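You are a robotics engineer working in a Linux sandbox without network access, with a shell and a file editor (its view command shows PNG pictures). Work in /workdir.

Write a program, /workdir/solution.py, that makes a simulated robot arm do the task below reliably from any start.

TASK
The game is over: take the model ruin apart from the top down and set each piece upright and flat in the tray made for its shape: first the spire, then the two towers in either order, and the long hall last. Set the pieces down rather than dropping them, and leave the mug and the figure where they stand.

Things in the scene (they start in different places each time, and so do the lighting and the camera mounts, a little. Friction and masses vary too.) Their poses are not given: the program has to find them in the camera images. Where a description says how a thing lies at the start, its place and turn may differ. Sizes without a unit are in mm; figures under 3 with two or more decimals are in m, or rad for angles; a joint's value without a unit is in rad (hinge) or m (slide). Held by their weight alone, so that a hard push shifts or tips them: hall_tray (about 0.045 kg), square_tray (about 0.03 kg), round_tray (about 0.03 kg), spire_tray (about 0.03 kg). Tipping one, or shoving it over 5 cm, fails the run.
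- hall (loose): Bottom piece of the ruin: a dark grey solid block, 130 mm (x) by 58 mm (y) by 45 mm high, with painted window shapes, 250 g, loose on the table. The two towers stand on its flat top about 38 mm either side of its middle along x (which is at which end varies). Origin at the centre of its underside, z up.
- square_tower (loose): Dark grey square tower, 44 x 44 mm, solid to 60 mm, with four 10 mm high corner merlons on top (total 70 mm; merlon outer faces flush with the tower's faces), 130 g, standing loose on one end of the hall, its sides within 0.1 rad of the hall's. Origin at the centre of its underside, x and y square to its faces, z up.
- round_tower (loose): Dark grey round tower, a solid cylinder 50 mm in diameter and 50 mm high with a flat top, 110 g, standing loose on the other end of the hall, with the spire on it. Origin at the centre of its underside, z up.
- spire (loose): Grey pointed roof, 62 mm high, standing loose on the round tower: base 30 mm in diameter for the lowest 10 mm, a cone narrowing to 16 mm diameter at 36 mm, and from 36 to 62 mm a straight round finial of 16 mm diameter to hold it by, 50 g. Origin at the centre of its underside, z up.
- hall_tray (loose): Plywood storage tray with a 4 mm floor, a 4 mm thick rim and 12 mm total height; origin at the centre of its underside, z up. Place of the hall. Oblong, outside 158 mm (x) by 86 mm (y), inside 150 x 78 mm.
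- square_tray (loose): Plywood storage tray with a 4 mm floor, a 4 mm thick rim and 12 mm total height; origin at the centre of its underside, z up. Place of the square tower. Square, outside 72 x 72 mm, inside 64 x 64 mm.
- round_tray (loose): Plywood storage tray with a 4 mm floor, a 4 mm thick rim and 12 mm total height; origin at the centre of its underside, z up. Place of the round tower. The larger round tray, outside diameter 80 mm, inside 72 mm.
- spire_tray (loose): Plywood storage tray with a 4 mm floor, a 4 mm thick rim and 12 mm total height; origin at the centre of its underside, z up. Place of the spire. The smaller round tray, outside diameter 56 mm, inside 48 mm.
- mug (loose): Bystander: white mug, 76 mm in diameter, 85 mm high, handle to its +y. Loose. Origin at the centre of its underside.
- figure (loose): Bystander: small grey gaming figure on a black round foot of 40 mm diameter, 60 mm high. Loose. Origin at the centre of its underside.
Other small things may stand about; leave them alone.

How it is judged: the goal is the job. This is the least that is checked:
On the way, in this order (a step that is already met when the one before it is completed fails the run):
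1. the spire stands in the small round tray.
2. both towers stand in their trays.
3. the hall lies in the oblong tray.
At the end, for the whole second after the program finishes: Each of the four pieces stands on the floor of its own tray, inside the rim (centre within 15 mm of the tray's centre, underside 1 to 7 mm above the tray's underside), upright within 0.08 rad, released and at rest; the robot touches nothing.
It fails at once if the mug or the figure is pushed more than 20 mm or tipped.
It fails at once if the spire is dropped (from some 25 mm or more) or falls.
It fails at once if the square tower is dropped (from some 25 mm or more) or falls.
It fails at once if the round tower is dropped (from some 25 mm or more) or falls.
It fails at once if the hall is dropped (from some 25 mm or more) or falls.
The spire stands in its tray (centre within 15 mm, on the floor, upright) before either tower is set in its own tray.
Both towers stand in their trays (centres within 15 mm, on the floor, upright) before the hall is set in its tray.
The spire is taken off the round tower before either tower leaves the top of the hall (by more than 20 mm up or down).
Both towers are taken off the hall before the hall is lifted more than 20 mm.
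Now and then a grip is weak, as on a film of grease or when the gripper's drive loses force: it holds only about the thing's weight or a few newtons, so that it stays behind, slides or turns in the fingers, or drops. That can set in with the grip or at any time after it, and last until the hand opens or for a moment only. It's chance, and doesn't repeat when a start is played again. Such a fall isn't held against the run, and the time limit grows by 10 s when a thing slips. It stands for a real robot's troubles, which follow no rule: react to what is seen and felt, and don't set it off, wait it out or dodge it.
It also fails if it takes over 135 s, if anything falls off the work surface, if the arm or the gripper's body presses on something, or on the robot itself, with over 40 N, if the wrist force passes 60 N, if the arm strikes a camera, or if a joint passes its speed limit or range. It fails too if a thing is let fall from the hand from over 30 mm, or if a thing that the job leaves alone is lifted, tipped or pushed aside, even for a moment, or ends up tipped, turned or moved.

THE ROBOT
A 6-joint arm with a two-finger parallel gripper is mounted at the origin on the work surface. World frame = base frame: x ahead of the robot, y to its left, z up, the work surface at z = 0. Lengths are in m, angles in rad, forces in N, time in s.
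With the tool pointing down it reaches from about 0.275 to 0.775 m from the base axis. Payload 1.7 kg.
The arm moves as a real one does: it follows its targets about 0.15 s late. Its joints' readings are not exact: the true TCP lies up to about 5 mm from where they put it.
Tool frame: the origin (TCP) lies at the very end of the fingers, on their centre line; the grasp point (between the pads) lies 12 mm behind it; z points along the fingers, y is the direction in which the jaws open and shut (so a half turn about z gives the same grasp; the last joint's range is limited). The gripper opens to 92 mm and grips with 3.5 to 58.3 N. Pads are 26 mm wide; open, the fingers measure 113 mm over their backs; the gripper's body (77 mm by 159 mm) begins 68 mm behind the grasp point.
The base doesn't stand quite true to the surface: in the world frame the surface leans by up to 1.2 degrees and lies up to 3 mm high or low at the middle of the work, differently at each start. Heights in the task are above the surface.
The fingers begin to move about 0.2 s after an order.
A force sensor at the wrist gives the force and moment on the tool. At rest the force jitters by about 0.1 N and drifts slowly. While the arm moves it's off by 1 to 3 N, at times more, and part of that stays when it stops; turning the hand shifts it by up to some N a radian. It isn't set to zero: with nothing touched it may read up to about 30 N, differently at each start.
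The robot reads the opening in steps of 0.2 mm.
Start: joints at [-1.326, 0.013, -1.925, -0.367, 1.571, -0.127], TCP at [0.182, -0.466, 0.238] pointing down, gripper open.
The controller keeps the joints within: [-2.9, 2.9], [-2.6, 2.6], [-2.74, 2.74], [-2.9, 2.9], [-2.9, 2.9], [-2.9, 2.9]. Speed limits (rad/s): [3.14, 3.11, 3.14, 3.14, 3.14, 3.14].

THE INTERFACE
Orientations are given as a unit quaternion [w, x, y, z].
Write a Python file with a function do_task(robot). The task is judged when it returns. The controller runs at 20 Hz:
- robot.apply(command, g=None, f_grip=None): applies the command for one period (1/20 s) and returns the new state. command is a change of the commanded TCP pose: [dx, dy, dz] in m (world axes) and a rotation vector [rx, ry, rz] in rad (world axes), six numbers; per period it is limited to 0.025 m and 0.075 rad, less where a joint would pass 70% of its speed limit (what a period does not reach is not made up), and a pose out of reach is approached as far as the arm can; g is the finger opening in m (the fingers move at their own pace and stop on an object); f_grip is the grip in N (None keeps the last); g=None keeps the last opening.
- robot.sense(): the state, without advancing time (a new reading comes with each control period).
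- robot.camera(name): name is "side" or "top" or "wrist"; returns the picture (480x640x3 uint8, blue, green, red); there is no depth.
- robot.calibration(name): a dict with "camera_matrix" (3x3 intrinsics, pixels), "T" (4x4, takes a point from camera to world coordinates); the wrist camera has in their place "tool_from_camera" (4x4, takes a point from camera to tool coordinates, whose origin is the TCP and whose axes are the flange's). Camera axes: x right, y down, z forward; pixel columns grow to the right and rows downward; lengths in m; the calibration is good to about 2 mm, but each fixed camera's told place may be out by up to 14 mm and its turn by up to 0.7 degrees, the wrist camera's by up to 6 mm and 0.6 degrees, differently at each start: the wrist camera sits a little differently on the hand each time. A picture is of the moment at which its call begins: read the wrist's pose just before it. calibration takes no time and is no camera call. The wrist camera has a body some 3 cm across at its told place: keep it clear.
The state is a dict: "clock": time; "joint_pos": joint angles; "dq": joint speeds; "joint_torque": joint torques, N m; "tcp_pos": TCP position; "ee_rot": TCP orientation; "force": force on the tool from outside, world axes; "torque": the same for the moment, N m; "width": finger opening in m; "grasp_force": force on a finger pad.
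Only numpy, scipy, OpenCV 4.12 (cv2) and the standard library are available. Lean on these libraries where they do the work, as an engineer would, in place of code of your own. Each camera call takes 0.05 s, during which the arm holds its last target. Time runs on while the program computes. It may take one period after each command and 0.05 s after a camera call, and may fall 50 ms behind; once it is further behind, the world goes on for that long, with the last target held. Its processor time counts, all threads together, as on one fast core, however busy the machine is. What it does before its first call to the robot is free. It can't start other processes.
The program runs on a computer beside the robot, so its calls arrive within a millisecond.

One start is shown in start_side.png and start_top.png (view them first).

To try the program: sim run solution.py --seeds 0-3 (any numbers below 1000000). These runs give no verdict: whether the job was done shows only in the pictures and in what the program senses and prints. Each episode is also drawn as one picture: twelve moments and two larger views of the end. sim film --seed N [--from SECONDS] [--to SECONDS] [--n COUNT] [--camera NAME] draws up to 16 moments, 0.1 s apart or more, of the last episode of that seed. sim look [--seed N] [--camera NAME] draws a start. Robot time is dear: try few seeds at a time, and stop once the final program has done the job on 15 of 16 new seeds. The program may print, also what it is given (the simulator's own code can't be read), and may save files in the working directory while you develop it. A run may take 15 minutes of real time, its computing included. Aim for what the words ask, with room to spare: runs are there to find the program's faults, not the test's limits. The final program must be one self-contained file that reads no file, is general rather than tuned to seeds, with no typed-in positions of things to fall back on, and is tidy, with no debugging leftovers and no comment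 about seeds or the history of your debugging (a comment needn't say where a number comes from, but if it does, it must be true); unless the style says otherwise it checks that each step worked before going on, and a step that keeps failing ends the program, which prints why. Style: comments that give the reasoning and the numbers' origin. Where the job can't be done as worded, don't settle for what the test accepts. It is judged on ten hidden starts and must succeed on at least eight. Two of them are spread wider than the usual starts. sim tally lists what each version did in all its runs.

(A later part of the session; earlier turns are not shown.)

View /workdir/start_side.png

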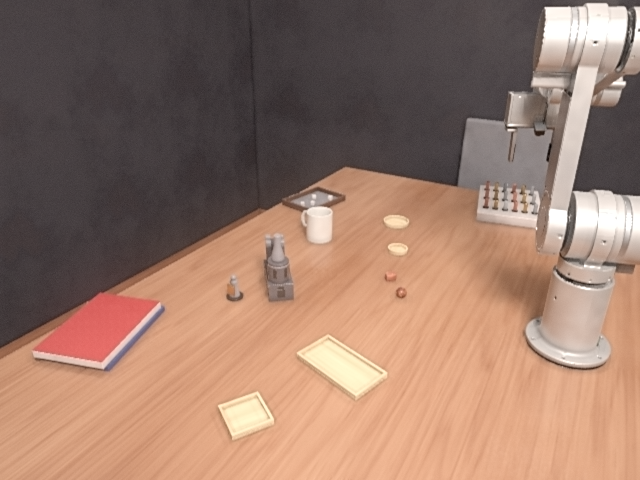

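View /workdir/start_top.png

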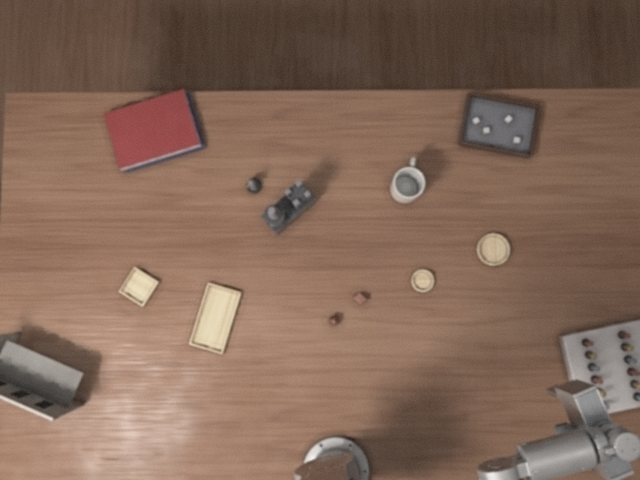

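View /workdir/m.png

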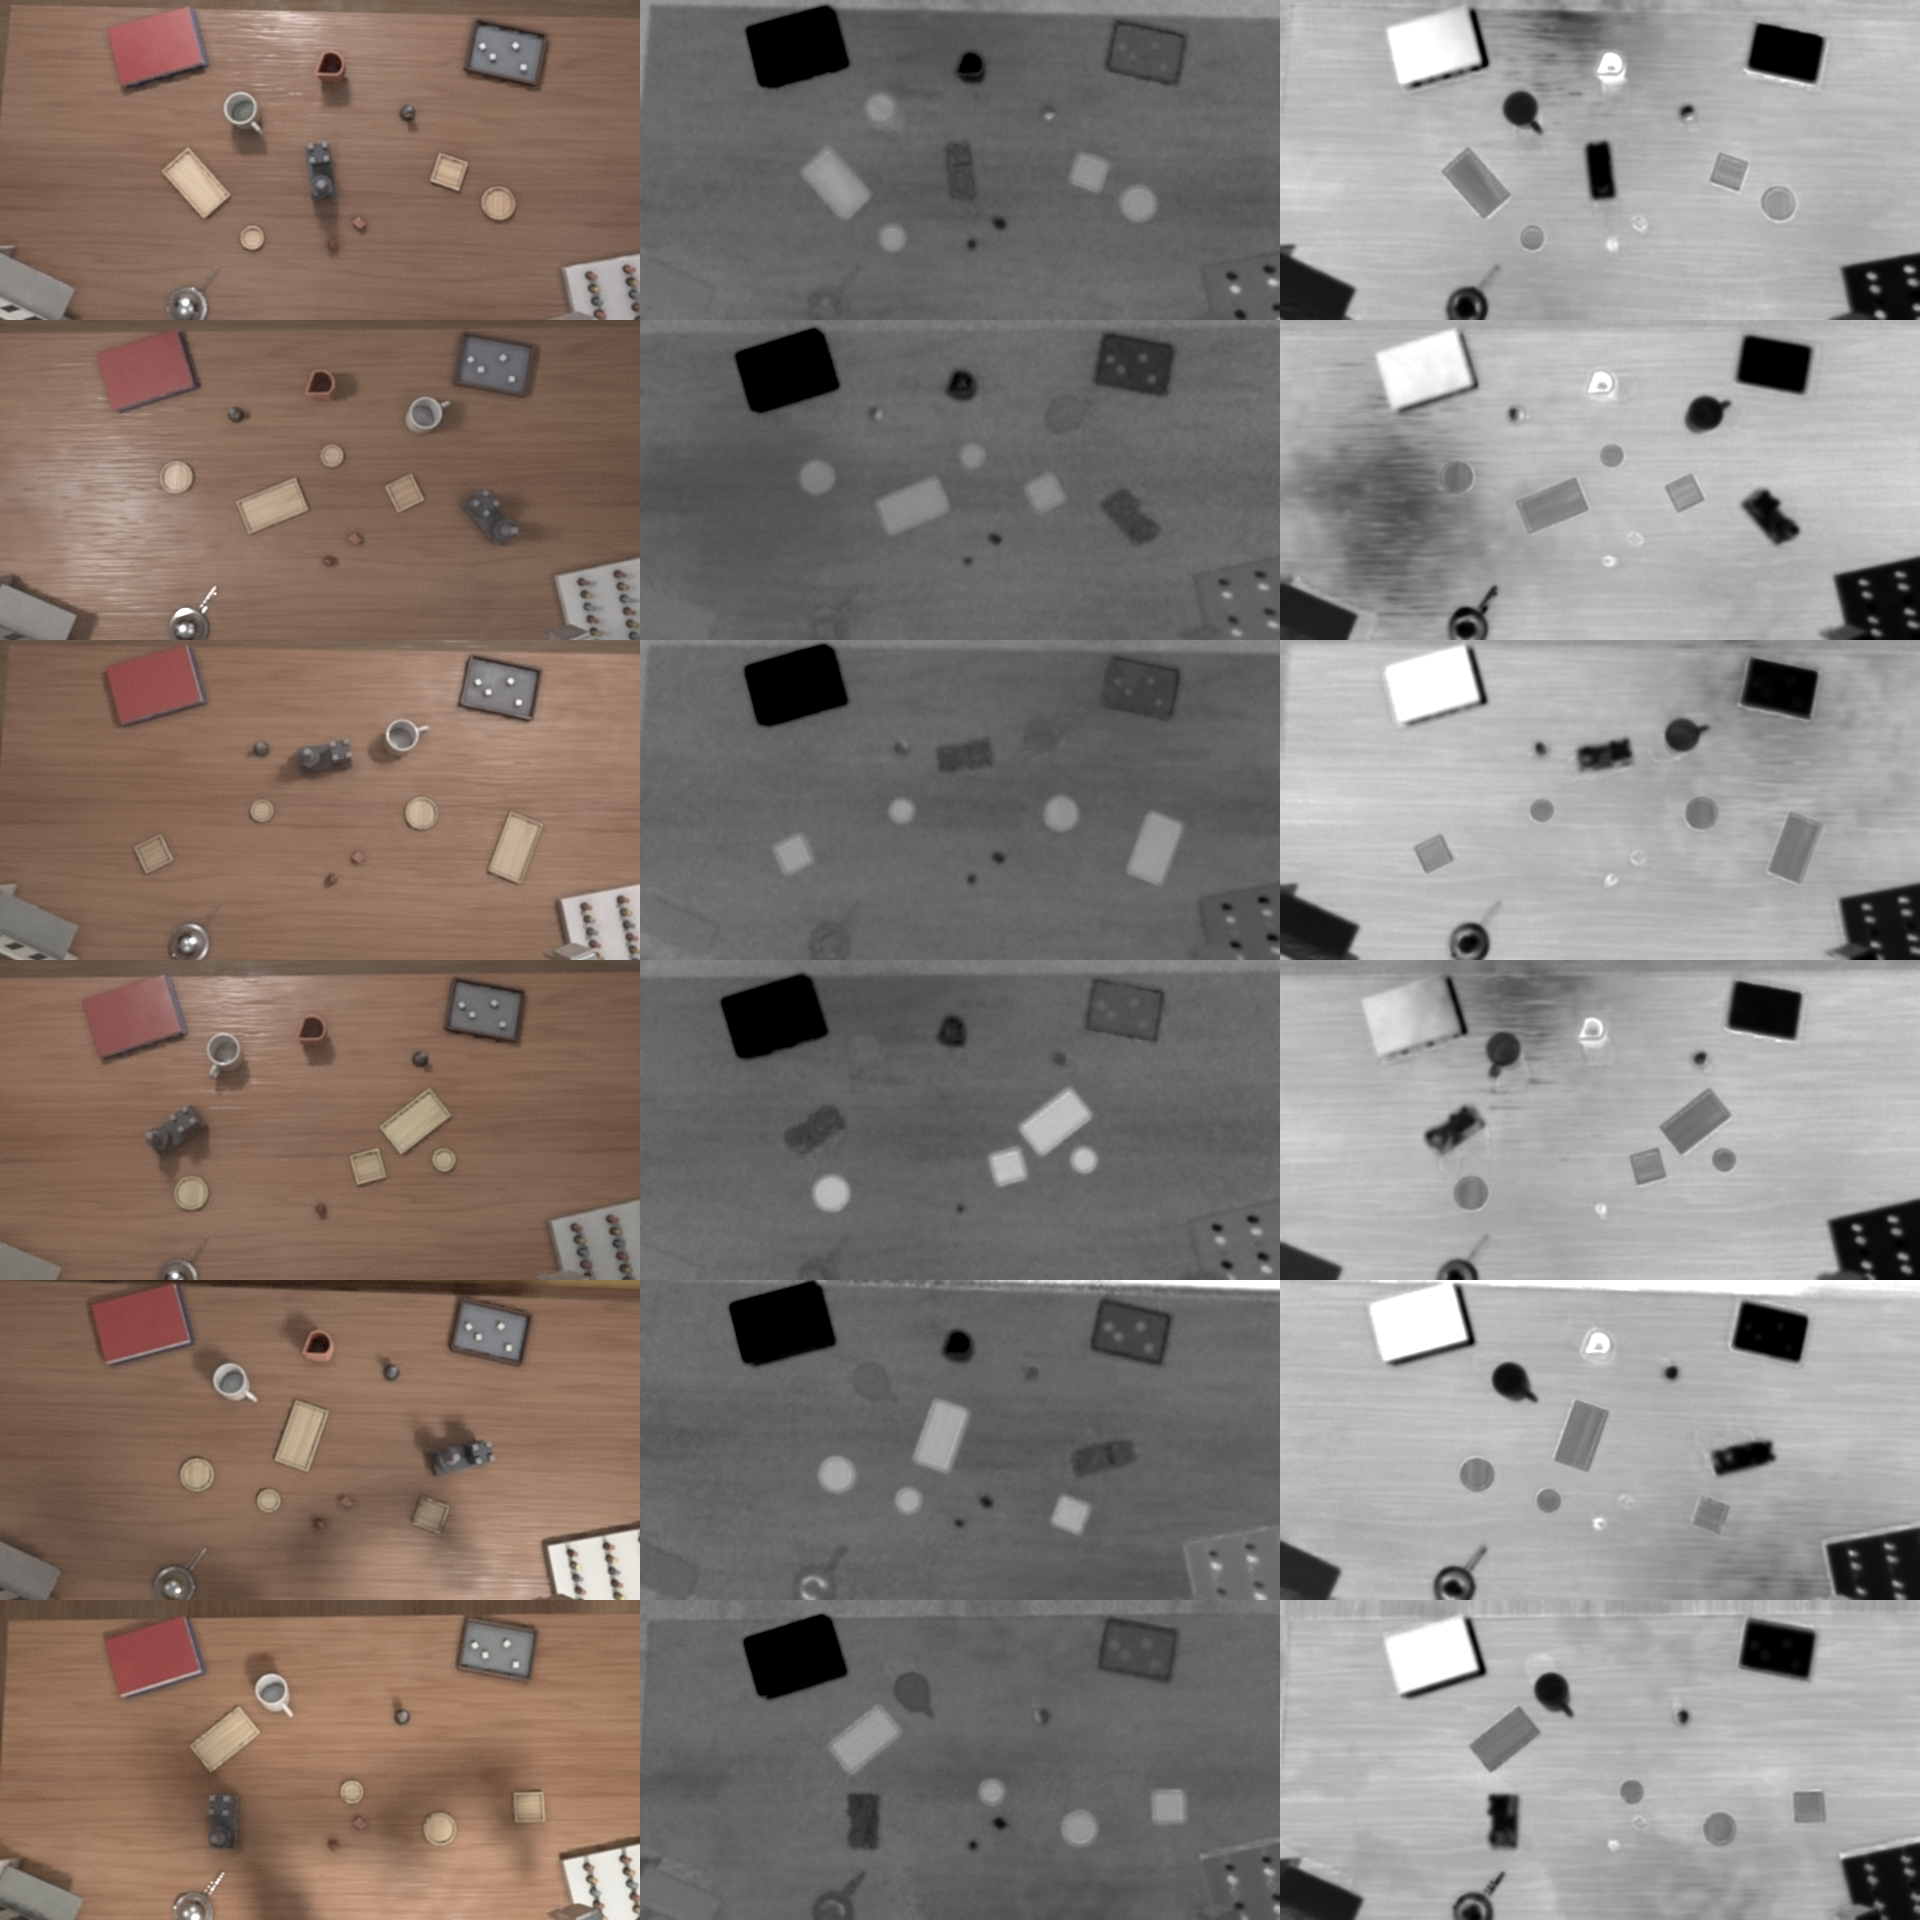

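```bash
cd /workdir; cat > coarse.py <<'E'
import numpy as np, cv2
from scipy.spatial.transform import Rotation as Rot
TRAY_SIZE = {"spire": (0.056,), "round": (0.080,), "square": (0.072, 0.072), "hall": (0.158, 0.086)}
CELL=0.002; X0,Y0,NX,NY=0.10,-0.70,360,700
def colour_cues(img):
    b, g, r = cv2.split(np.log(cv2.GaussianBlur(img.astype(np.float32), (0, 0), 1.0) + 4))
    return (g - b) - 0.7 * (r - g), r - b, (r+g+b)/3
def plan_view(img, cal, z):
    K,T=cal['camera_matrix'],np.linalg.inv(cal['T'])
    G=np.array([[0,CELL,X0],[CELL,0,Y0],[0,0,z],[0,0,1.]])
    return cv2.warpPerspective(img,K@T[:3]@G,(NY,NX),flags=cv2.INTER_LINEAR|cv2.WARP_INVERSE_MAP,borderMode=cv2.BORDER_REPLICATE)
def blobs(mask):
    for c in cv2.findContours(mask.astype(np.uint8),cv2.RETR_EXTERNAL,cv2.CHAIN_APPROX_NONE)[0]:
        if len(c)<20: continue
        p=c[:,0,::-1]*CELL+[X0,Y0]
        (x,y),(a,b),ang=cv2.minAreaRect((p*1000).astype(np.float32))
        if a<b: a,b,ang=b,a,ang+90
        if 250<np.hypot(x,y)<800:
            yield np.array([x,y])/1000,np.radians(ang),a/1000+CELL,b/1000+CELL,cv2.contourArea(c)*CELL**2*1e6/max(a*b,1)
def survey(img,cal):
    yel,sat,lum=colour_cues(plan_view(img,cal,0.01))
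    u=np.clip(128+(yel-np.median(yel))*400,0,255).astype(np.uint8)
    yel=(u.astype(np.float32)-cv2.medianBlur(u,121))/400
    sat=sat/np.median(sat)
    out={}
    for thr in (0.025,0.035,0.05,0.065):
        m=cv2.morphologyEx(((yel>thr)&(sat>0.4)).astype(np.uint8),cv2.MORPH_OPEN,np.ones((3,3)))
        for xy,yaw,a,b,fill in blobs(m):
            for n,s in TRAY_SIZE.items():
                e=abs(a/s[0]-1)+abs(b/s[-1]-1)+2*abs(fill-(np.pi/4 if len(s)==1 else .95))
                if n not in out or e<out[n][0]: out[n]=(e,xy,yaw)
    yel,sat,lum=colour_cues(plan_view(img,cal,0.05))
    sat=sat/np.median(sat); lum=lum-np.median(lum)
    for thr in (0.5,0.6,0.7):
        m=cv2.morphologyEx(((sat<thr)&(lum<0.05)).astype(np.uint8),cv2.MORPH_CLOSE,np.ones((5,5)))
        m=cv2.morphologyEx(m,cv2.MORPH_OPEN,np.ones((5,5)))
        for xy,yaw,a,b,fill in blobs(m):
            e=abs(a/.138-1)+abs(b/.066-1)+abs(fill-.85)
            if 'ruin' not in out or e<out['ruin'][0]: out['ruin']=(e,xy,yaw)
    return out
if __name__=='__main__':
    import pickle,glob,time
    cal=pickle.load(open(sorted(glob.glob('d/start*'))[1],'rb'))['cal']['top']
    tiles=[];E=[]
    for i in range(60):
        im=cv2.imread(f'tops/{i}.png');t=time.time();o=survey(im,cal);t=time.time()-t
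        E.append([o[k][0] for k in sorted(o)]+[np.hypot(*o[k][1]) for k in sorted(o)]+[np.arctan2(*o[k][1][::-1]) for k in sorted(o)])
        v=plan_view(im,cal,0.01)
        for k,(e,xy,yaw) in o.items():
            p=((xy-[X0,Y0])/CELL)[::-1].astype(int);d=(30*np.array([np.sin(yaw),np.cos(yaw)])).astype(int)
            cv2.line(v,p-d,p+d,(0,255,0),2);cv2.putText(v,k[:2],p,0,1,(255,0,0),2)
        tiles.append(cv2.resize(v,None,fx=.47,fy=.47,interpolation=cv2.INTER_AREA))
    np.set_printoptions(precision=2,suppress=True,linewidth=200);print(sorted(o),t);print(np.max(E,0));print(np.min(E,0));print(np.argmax(E,0))
    cv2.imwrite('m.png',np.vstack([np.hstack(tiles[k:k+6]) for k in range(0,60,6)]))
E
python3 coarse.py
```

View /workdir/m.png

```text
['hall', 'round', 'ruin', 'spire', 'square'] 0.04242444038391113
[1.94 1.63 0.31 1.46 1.76 0.73 0.73 0.69 0.72 0.74 0.76 0.77 0.75 0.73 0.79]
[ 0.06  0.    0.03  0.    0.13  0.43  0.45  0.45  0.42  0.45 -1.18 -1.35 -0.8  -1.35 -1.35]
[26 26 10 26 26 50 25 48  5 42 57 29 10 46 30]
```

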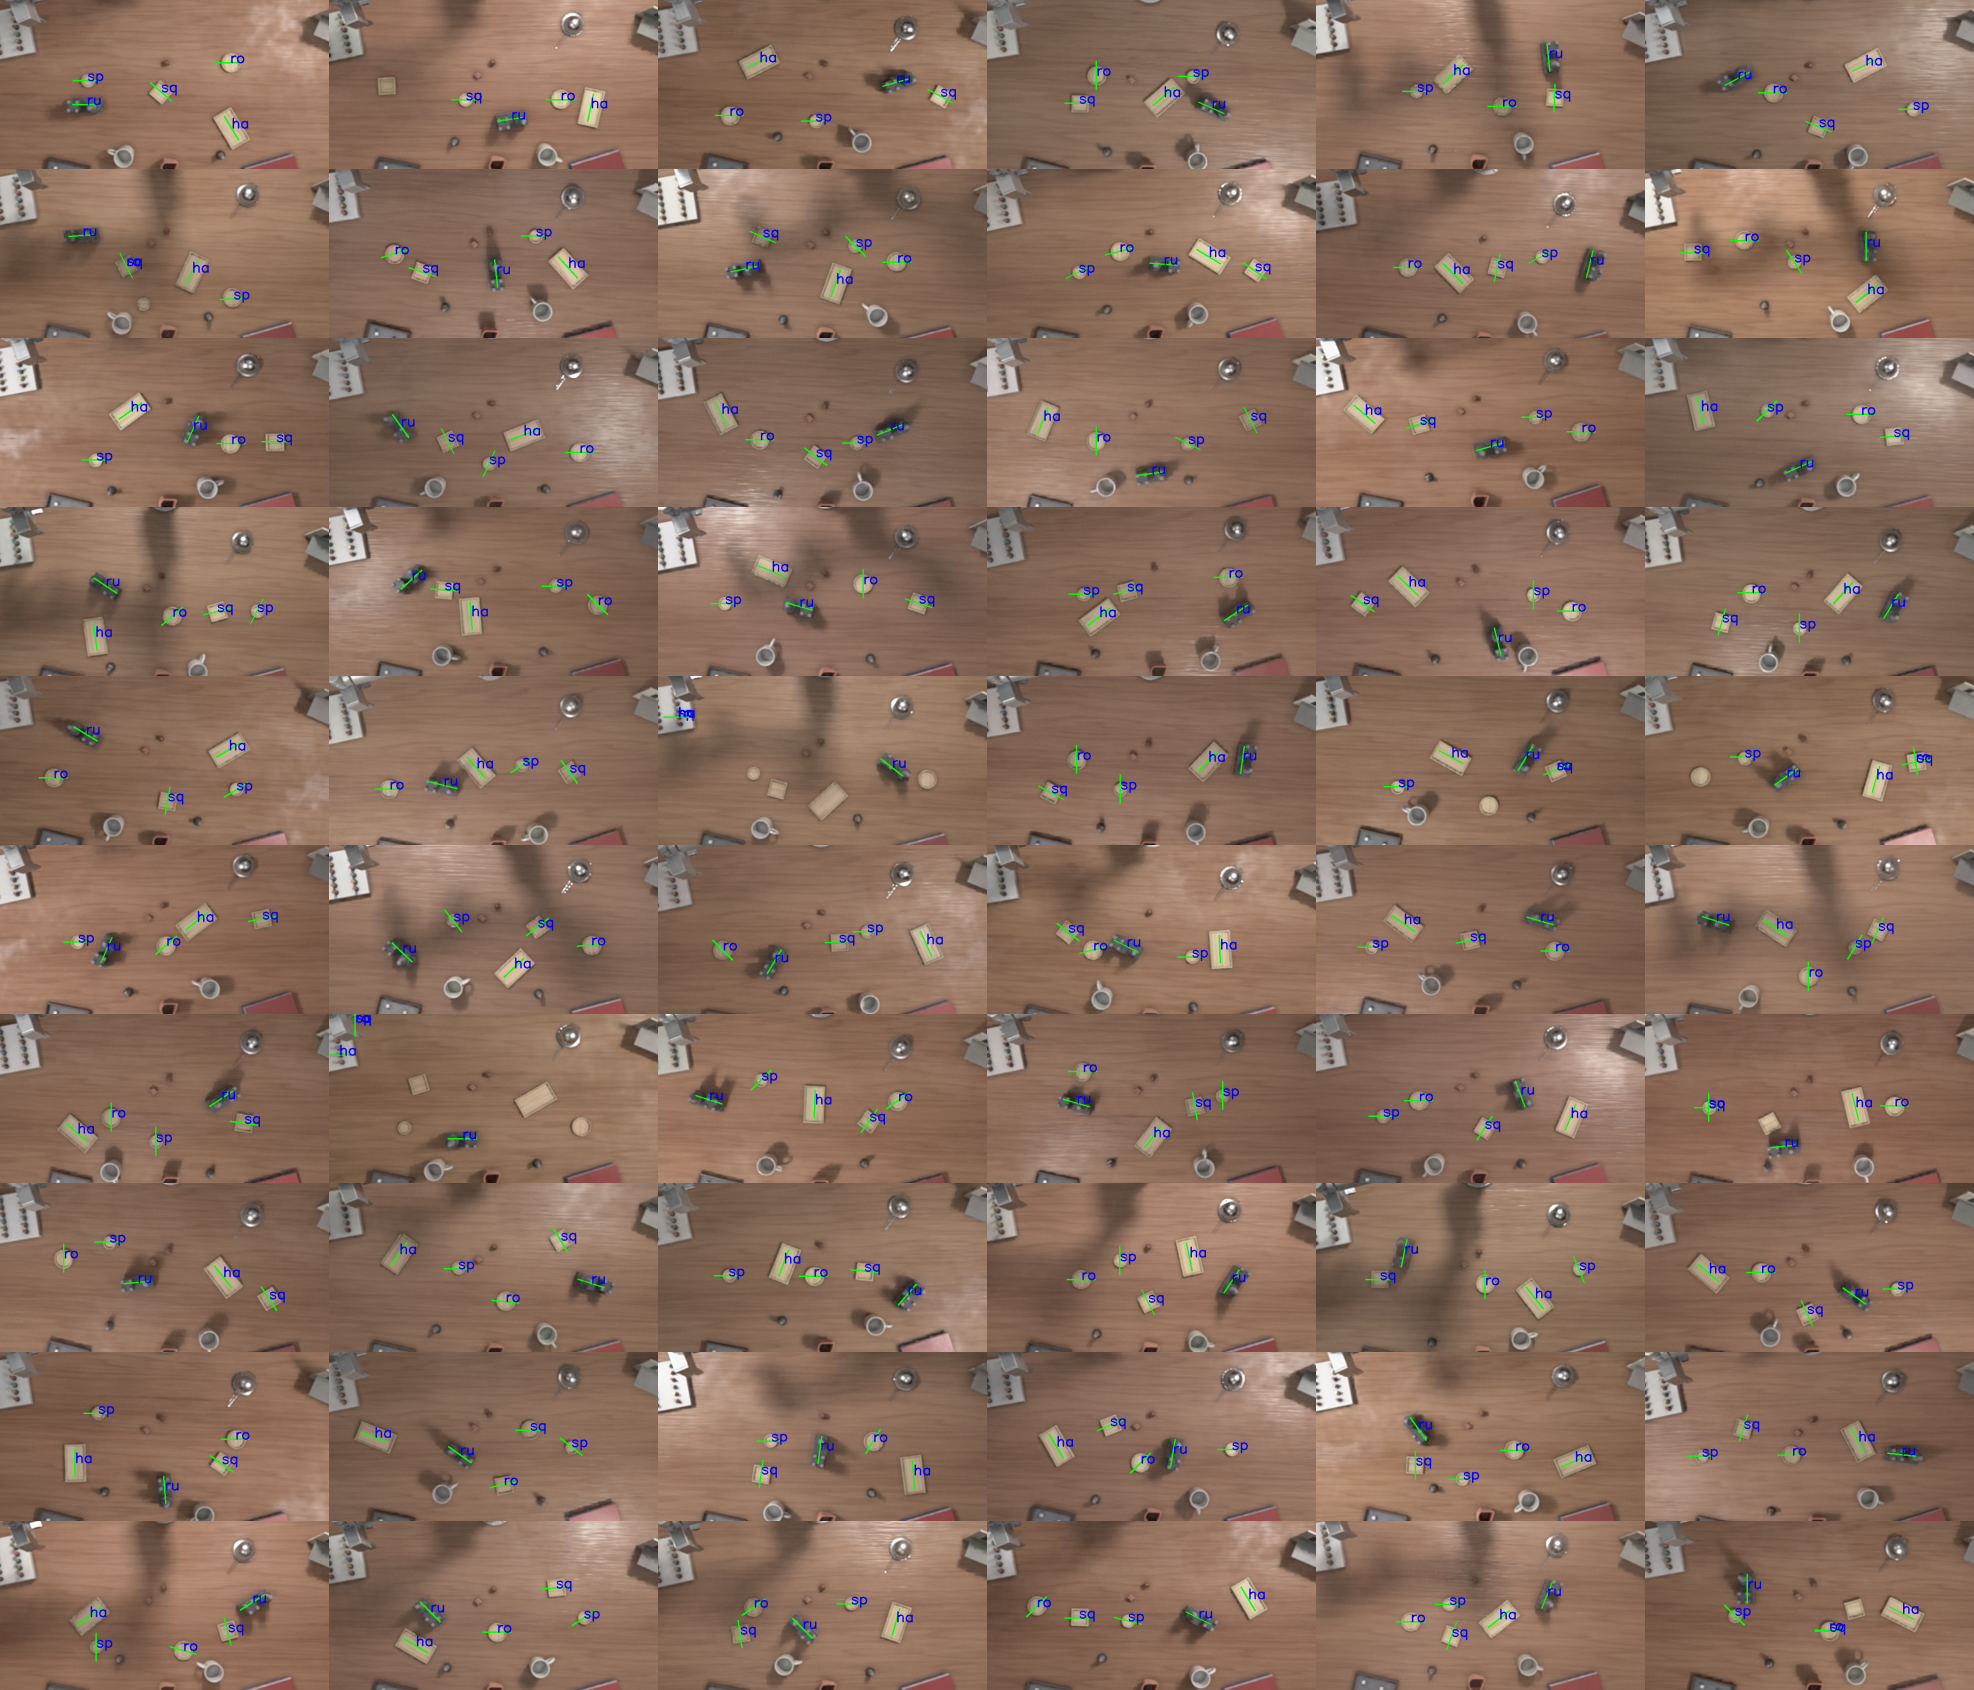

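```bash
cd /workdir; python3 -c "
import cv2,numpy as np
rows=[]
for i in (26,37,6,1,13):
    im=cv2.imread(f'tops/{i}.png')[130:350,100:560]
    f=cv2.GaussianBlur(im.astype(np.float32),(0,0),.7)+4
    L=np.log(f); b,g,r=cv2.split(L)
    y=(g-b)-0.7*(r-g); y-=np.median(y)
    s=r-g; s-=np.median(s)
    v=lambda a:cv2.cvtColor(np.clip(a,0,255).astype(np.uint8),8)
    rows.append(np.hstack([im,v(100+y*1000),v(128-s*1000)]))
cv2.imwrite('m.png',cv2.resize(np.vstack(rows),None,fx=1.45,fy=1.45,interpolation=cv2.INTER_CUBIC))"
```

View /workdir/m.png

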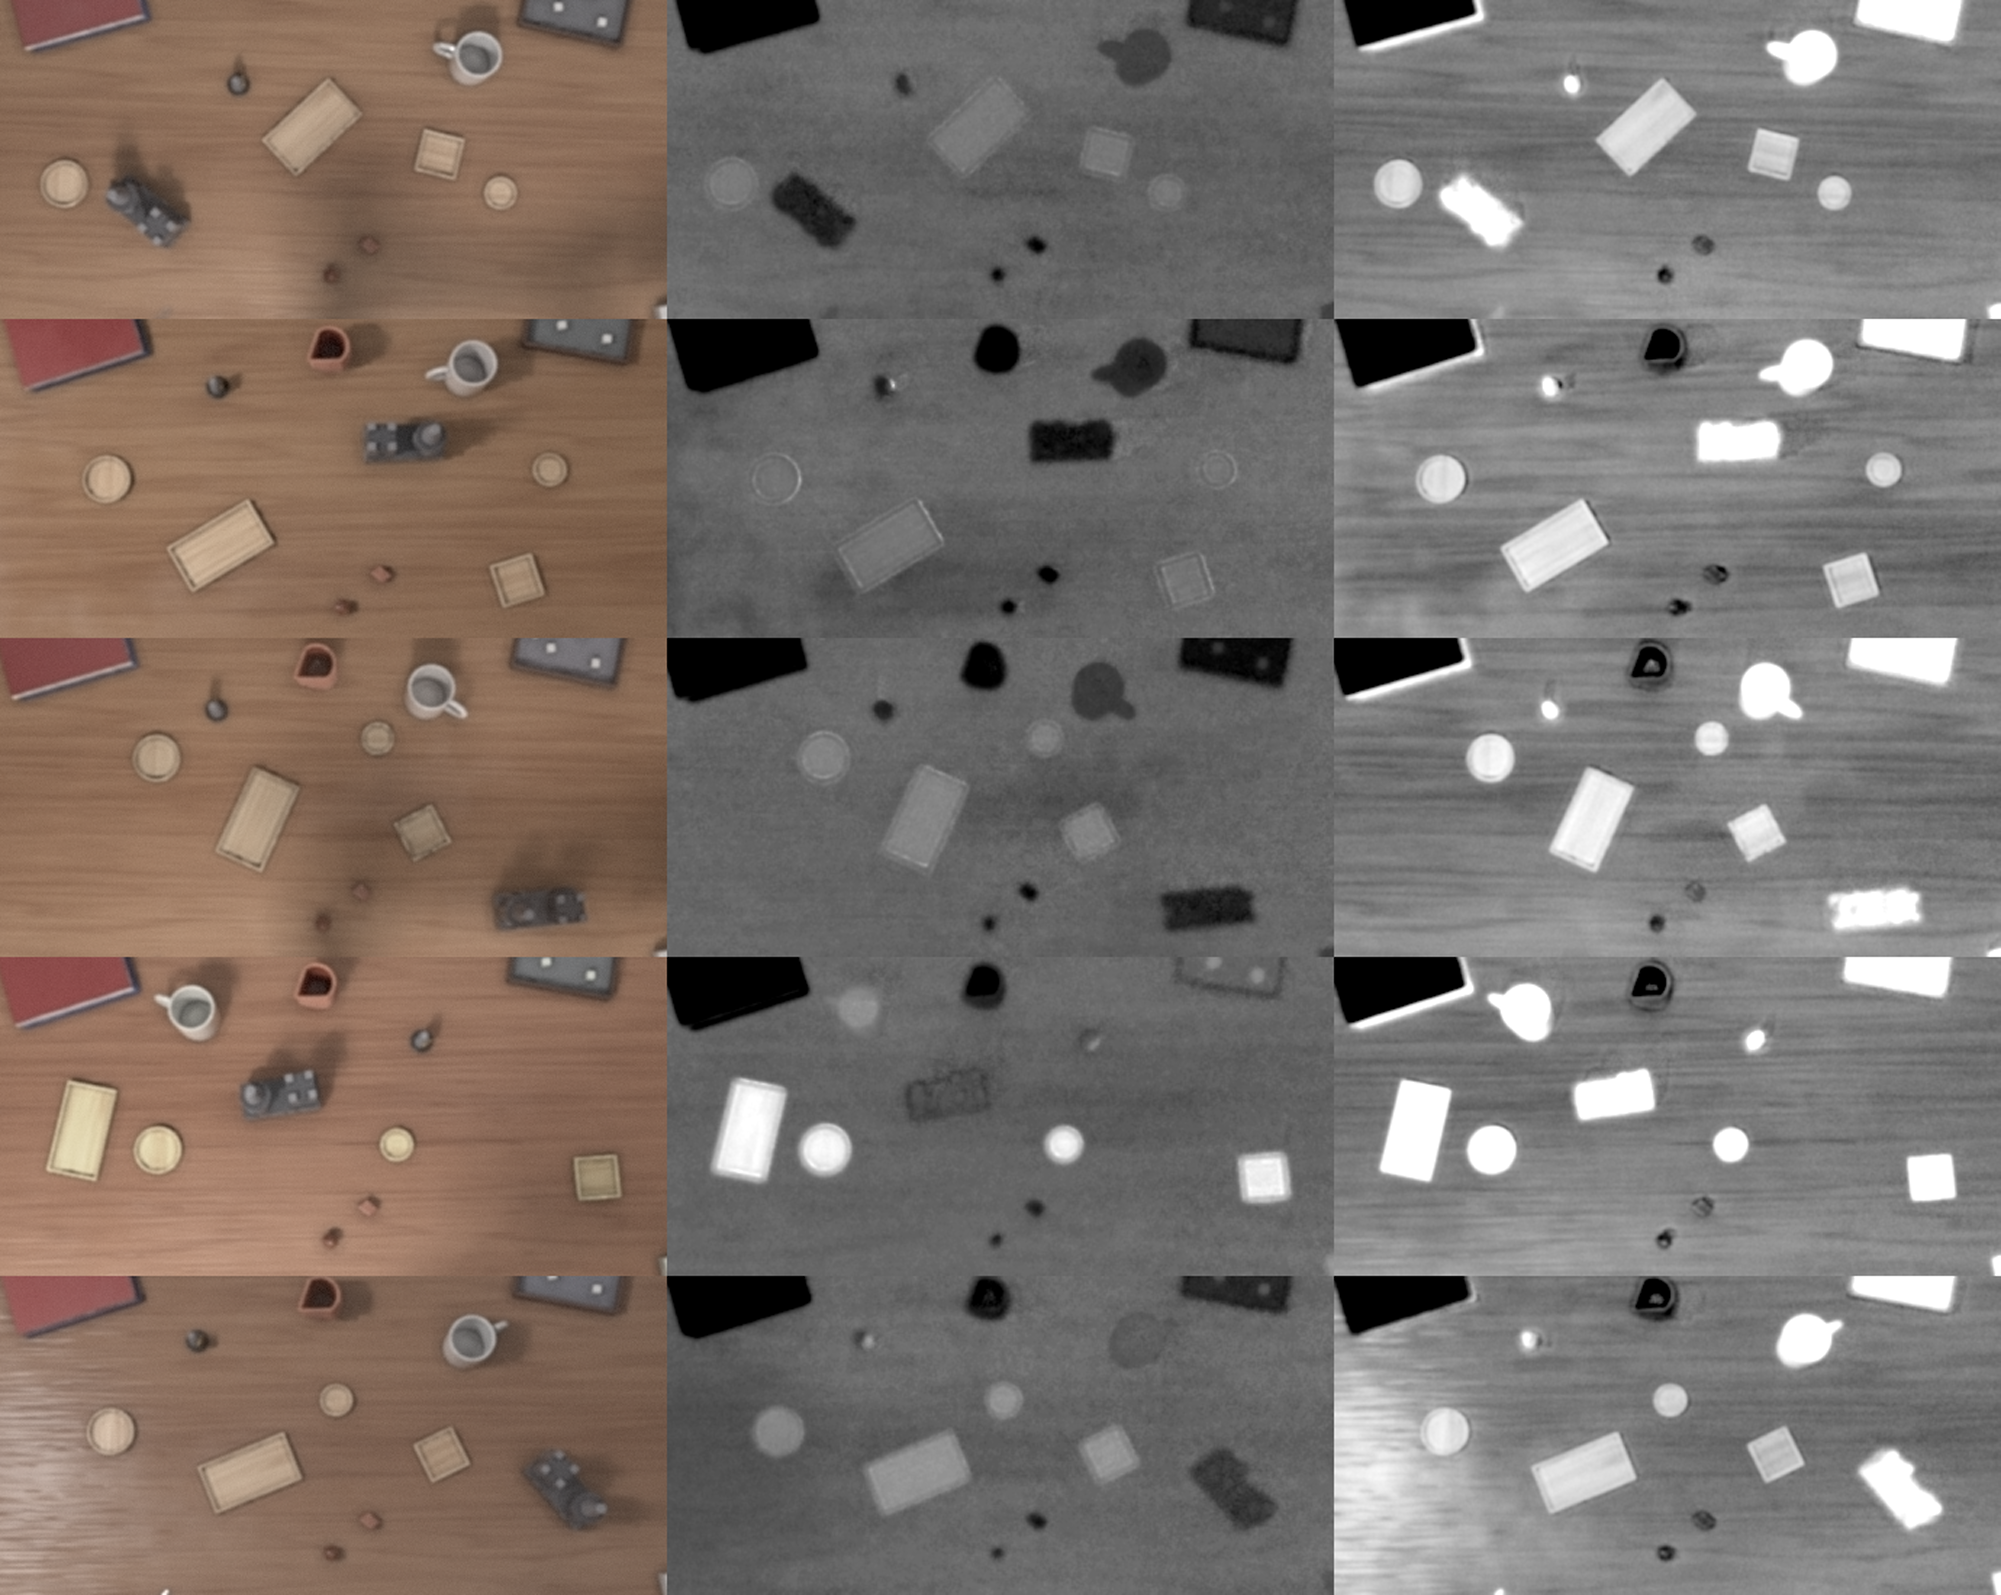

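```bash
cd /workdir; cat > coarse.py <<'E'
import numpy as np, cv2
from scipy.spatial.transform import Rotation as Rot
TRAY_SIZE = {"spire": (0.056,), "round": (0.080,), "square": (0.072, 0.072), "hall": (0.158, 0.086)}
CELL=0.0025; X0,Y0,NX,NY=0.10,-0.70,288,560
def logc(img,s=0.7):
    return cv2.split(np.log(cv2.GaussianBlur(img.astype(np.float32), (0, 0), s) + 4))
def plan_view(img, cal, z):
    K,T=cal['camera_matrix'],np.linalg.inv(cal['T'])
    G=np.array([[0,CELL,X0],[CELL,0,Y0],[0,0,z],[0,0,1.]])
    return cv2.warpPerspective(img,K@T[:3]@G,(NY,NX),flags=cv2.INTER_LINEAR|cv2.WARP_INVERSE_MAP,borderMode=cv2.BORDER_REPLICATE)
def blobs(mask):
    for c in cv2.findContours(mask.astype(np.uint8),cv2.RETR_EXTERNAL,cv2.CHAIN_APPROX_NONE)[0]:
        if len(c)<20: continue
        p=c[:,0,::-1]*CELL+[X0,Y0]
        (x,y),(a,b),ang=cv2.minAreaRect((p*1000).astype(np.float32))
        if a<b: a,b,ang=b,a,ang+90
        if 250<np.hypot(x,y)<800:
            yield np.array([x,y])/1000,np.radians(ang),a/1000+CELL,b/1000+CELL,cv2.contourArea(c)*CELL**2*1e6/max(a*b,1)
def stamp(size,yaw,n):
    x,y=np.mgrid[-n:n+1,-n:n+1]*CELL
    u,v=x*np.cos(yaw)+y*np.sin(yaw),y*np.cos(yaw)-x*np.sin(yaw)
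    d=np.hypot(u,v)-size[0]/2 if len(size)==1 else np.maximum(abs(u)-size[0]/2,abs(v)-size[1]/2)
    return np.clip(.5-d/CELL,0,1).astype(np.float32)
def survey(img,cal):
    b,g,r=logc(plan_view(img,cal,0.01))
    gx=gy=0
    for cue in (g-r,(g-b)-.7*(r-g)):
        dx,dy=cv2.Sobel(cue,-1,0,1),cv2.Sobel(cue,-1,1,0); m=np.hypot(dx,dy); m=np.hypot(m,3*np.median(m))
        gx,gy=gx+dx/m/2,gy+dy/m/2
    # flux of the unit gradient through an outline = sum of its divergence inside
    div=-(cv2.Sobel(gx,-1,0,1,ksize=1)+cv2.Sobel(gy,-1,1,0,ksize=1))/2
    sat=(r-b)/np.median(r-b)
    x,y=np.mgrid[:NX,:NY]*CELL; rad=np.hypot(x+X0,y+Y0)
    free=(cv2.blur(sat,(9,9))>.4)&(rad>.27)&(rad<.8)
    out={}
    for n in ('hall','square','round','spire'):
        s=TRAY_SIZE[n]; best=(-9,)
        per=(np.pi*s[0] if len(s)==1 else 2*sum(s))/CELL
        for yaw in ([0] if len(s)==1 else np.arange(0,np.pi/(1+(s[0]==s[1])),np.pi/36)):
            sc=cv2.filter2D(div,-1,stamp(s,yaw,int(s[0]*.75/CELL)))/per*free
            _,v,_,(j,i)=cv2.minMaxLoc(sc)
            if v>best[0]: best=(v,np.array([X0+i*CELL,Y0+j*CELL]),yaw)
        out[n]=best; free&=np.hypot(x+X0-best[1][0],y+Y0-best[1][1])>.06
    b,g,r=logc(plan_view(img,cal,0.05),1)
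    sat=(r-b)/np.median(r-b); lum=g-np.median(g)
    for thr in (0.5,0.6,0.7):
        m=cv2.morphologyEx(((sat<thr)&(lum<0.05)).astype(np.uint8),cv2.MORPH_CLOSE,np.ones((5,5)))
        m=cv2.morphologyEx(m,cv2.MORPH_OPEN,np.ones((5,5)))
        for xy,yaw,a,b,fill in blobs(m):
            e=abs(a/.138-1)+abs(b/.066-1)+abs(fill-.85)
            if 'ruin' not in out or e<out['ruin'][0]: out['ruin']=(e,xy,yaw)
    return out
if __name__=='__main__':
    import pickle,glob,time
    cv2.setNumThreads(1)
    cal=pickle.load(open(sorted(glob.glob('d/start*'))[1],'rb'))['cal']['top']
    tiles=[];E=[]
    for i in range(60):
        im=cv2.imread(f'tops/{i}.png');t=time.time();o=survey(im,cal);t=time.time()-t
        E.append([o[k][0] for k in sorted(o)]+[np.hypot(*o[k][1]) for k in sorted(o)]+[np.arctan2(*o[k][1][::-1]) for k in sorted(o)])
        v=plan_view(im,cal,0.01)
        for k,(e,xy,yaw) in o.items():
            p=((xy-[X0,Y0])/CELL)[::-1].astype(int);d=(30*np.array([np.sin(yaw),np.cos(yaw)])).astype(int)
            cv2.line(v,p-d,p+d,(0,255,0),1);cv2.putText(v,k[:2],p+[10,-10],0,.8,(255,0,0),2)
        tiles.append(cv2.resize(v,None,fx=.59,fy=.59,interpolation=cv2.INTER_AREA))
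    np.set_printoptions(precision=2,suppress=True,linewidth=200);print(sorted(o),t);print(np.max(E,0));print(np.min(E,0));print(np.argmin(E,0))
    cv2.imwrite('m.png',np.vstack([np.hstack(tiles[k:k+6]) for k in range(0,60,6)]))
E
python3 coarse.py
```

View /workdir/m.png

```text
['hall', 'round', 'ruin', 'spire', 'square'] 0.7093596458435059
[0.91 0.93 0.29 0.96 0.89 0.73 0.74 0.69 0.72 0.74 0.78 0.77 0.75 0.73 0.78]
[ 0.51  0.39  0.03  0.37  0.37  0.43  0.45  0.45  0.42  0.45 -0.86 -0.74 -0.8  -0.71 -0.82]
[37 37 26 37 37 20 39  4 42 51 16  7 38 34 11]
```

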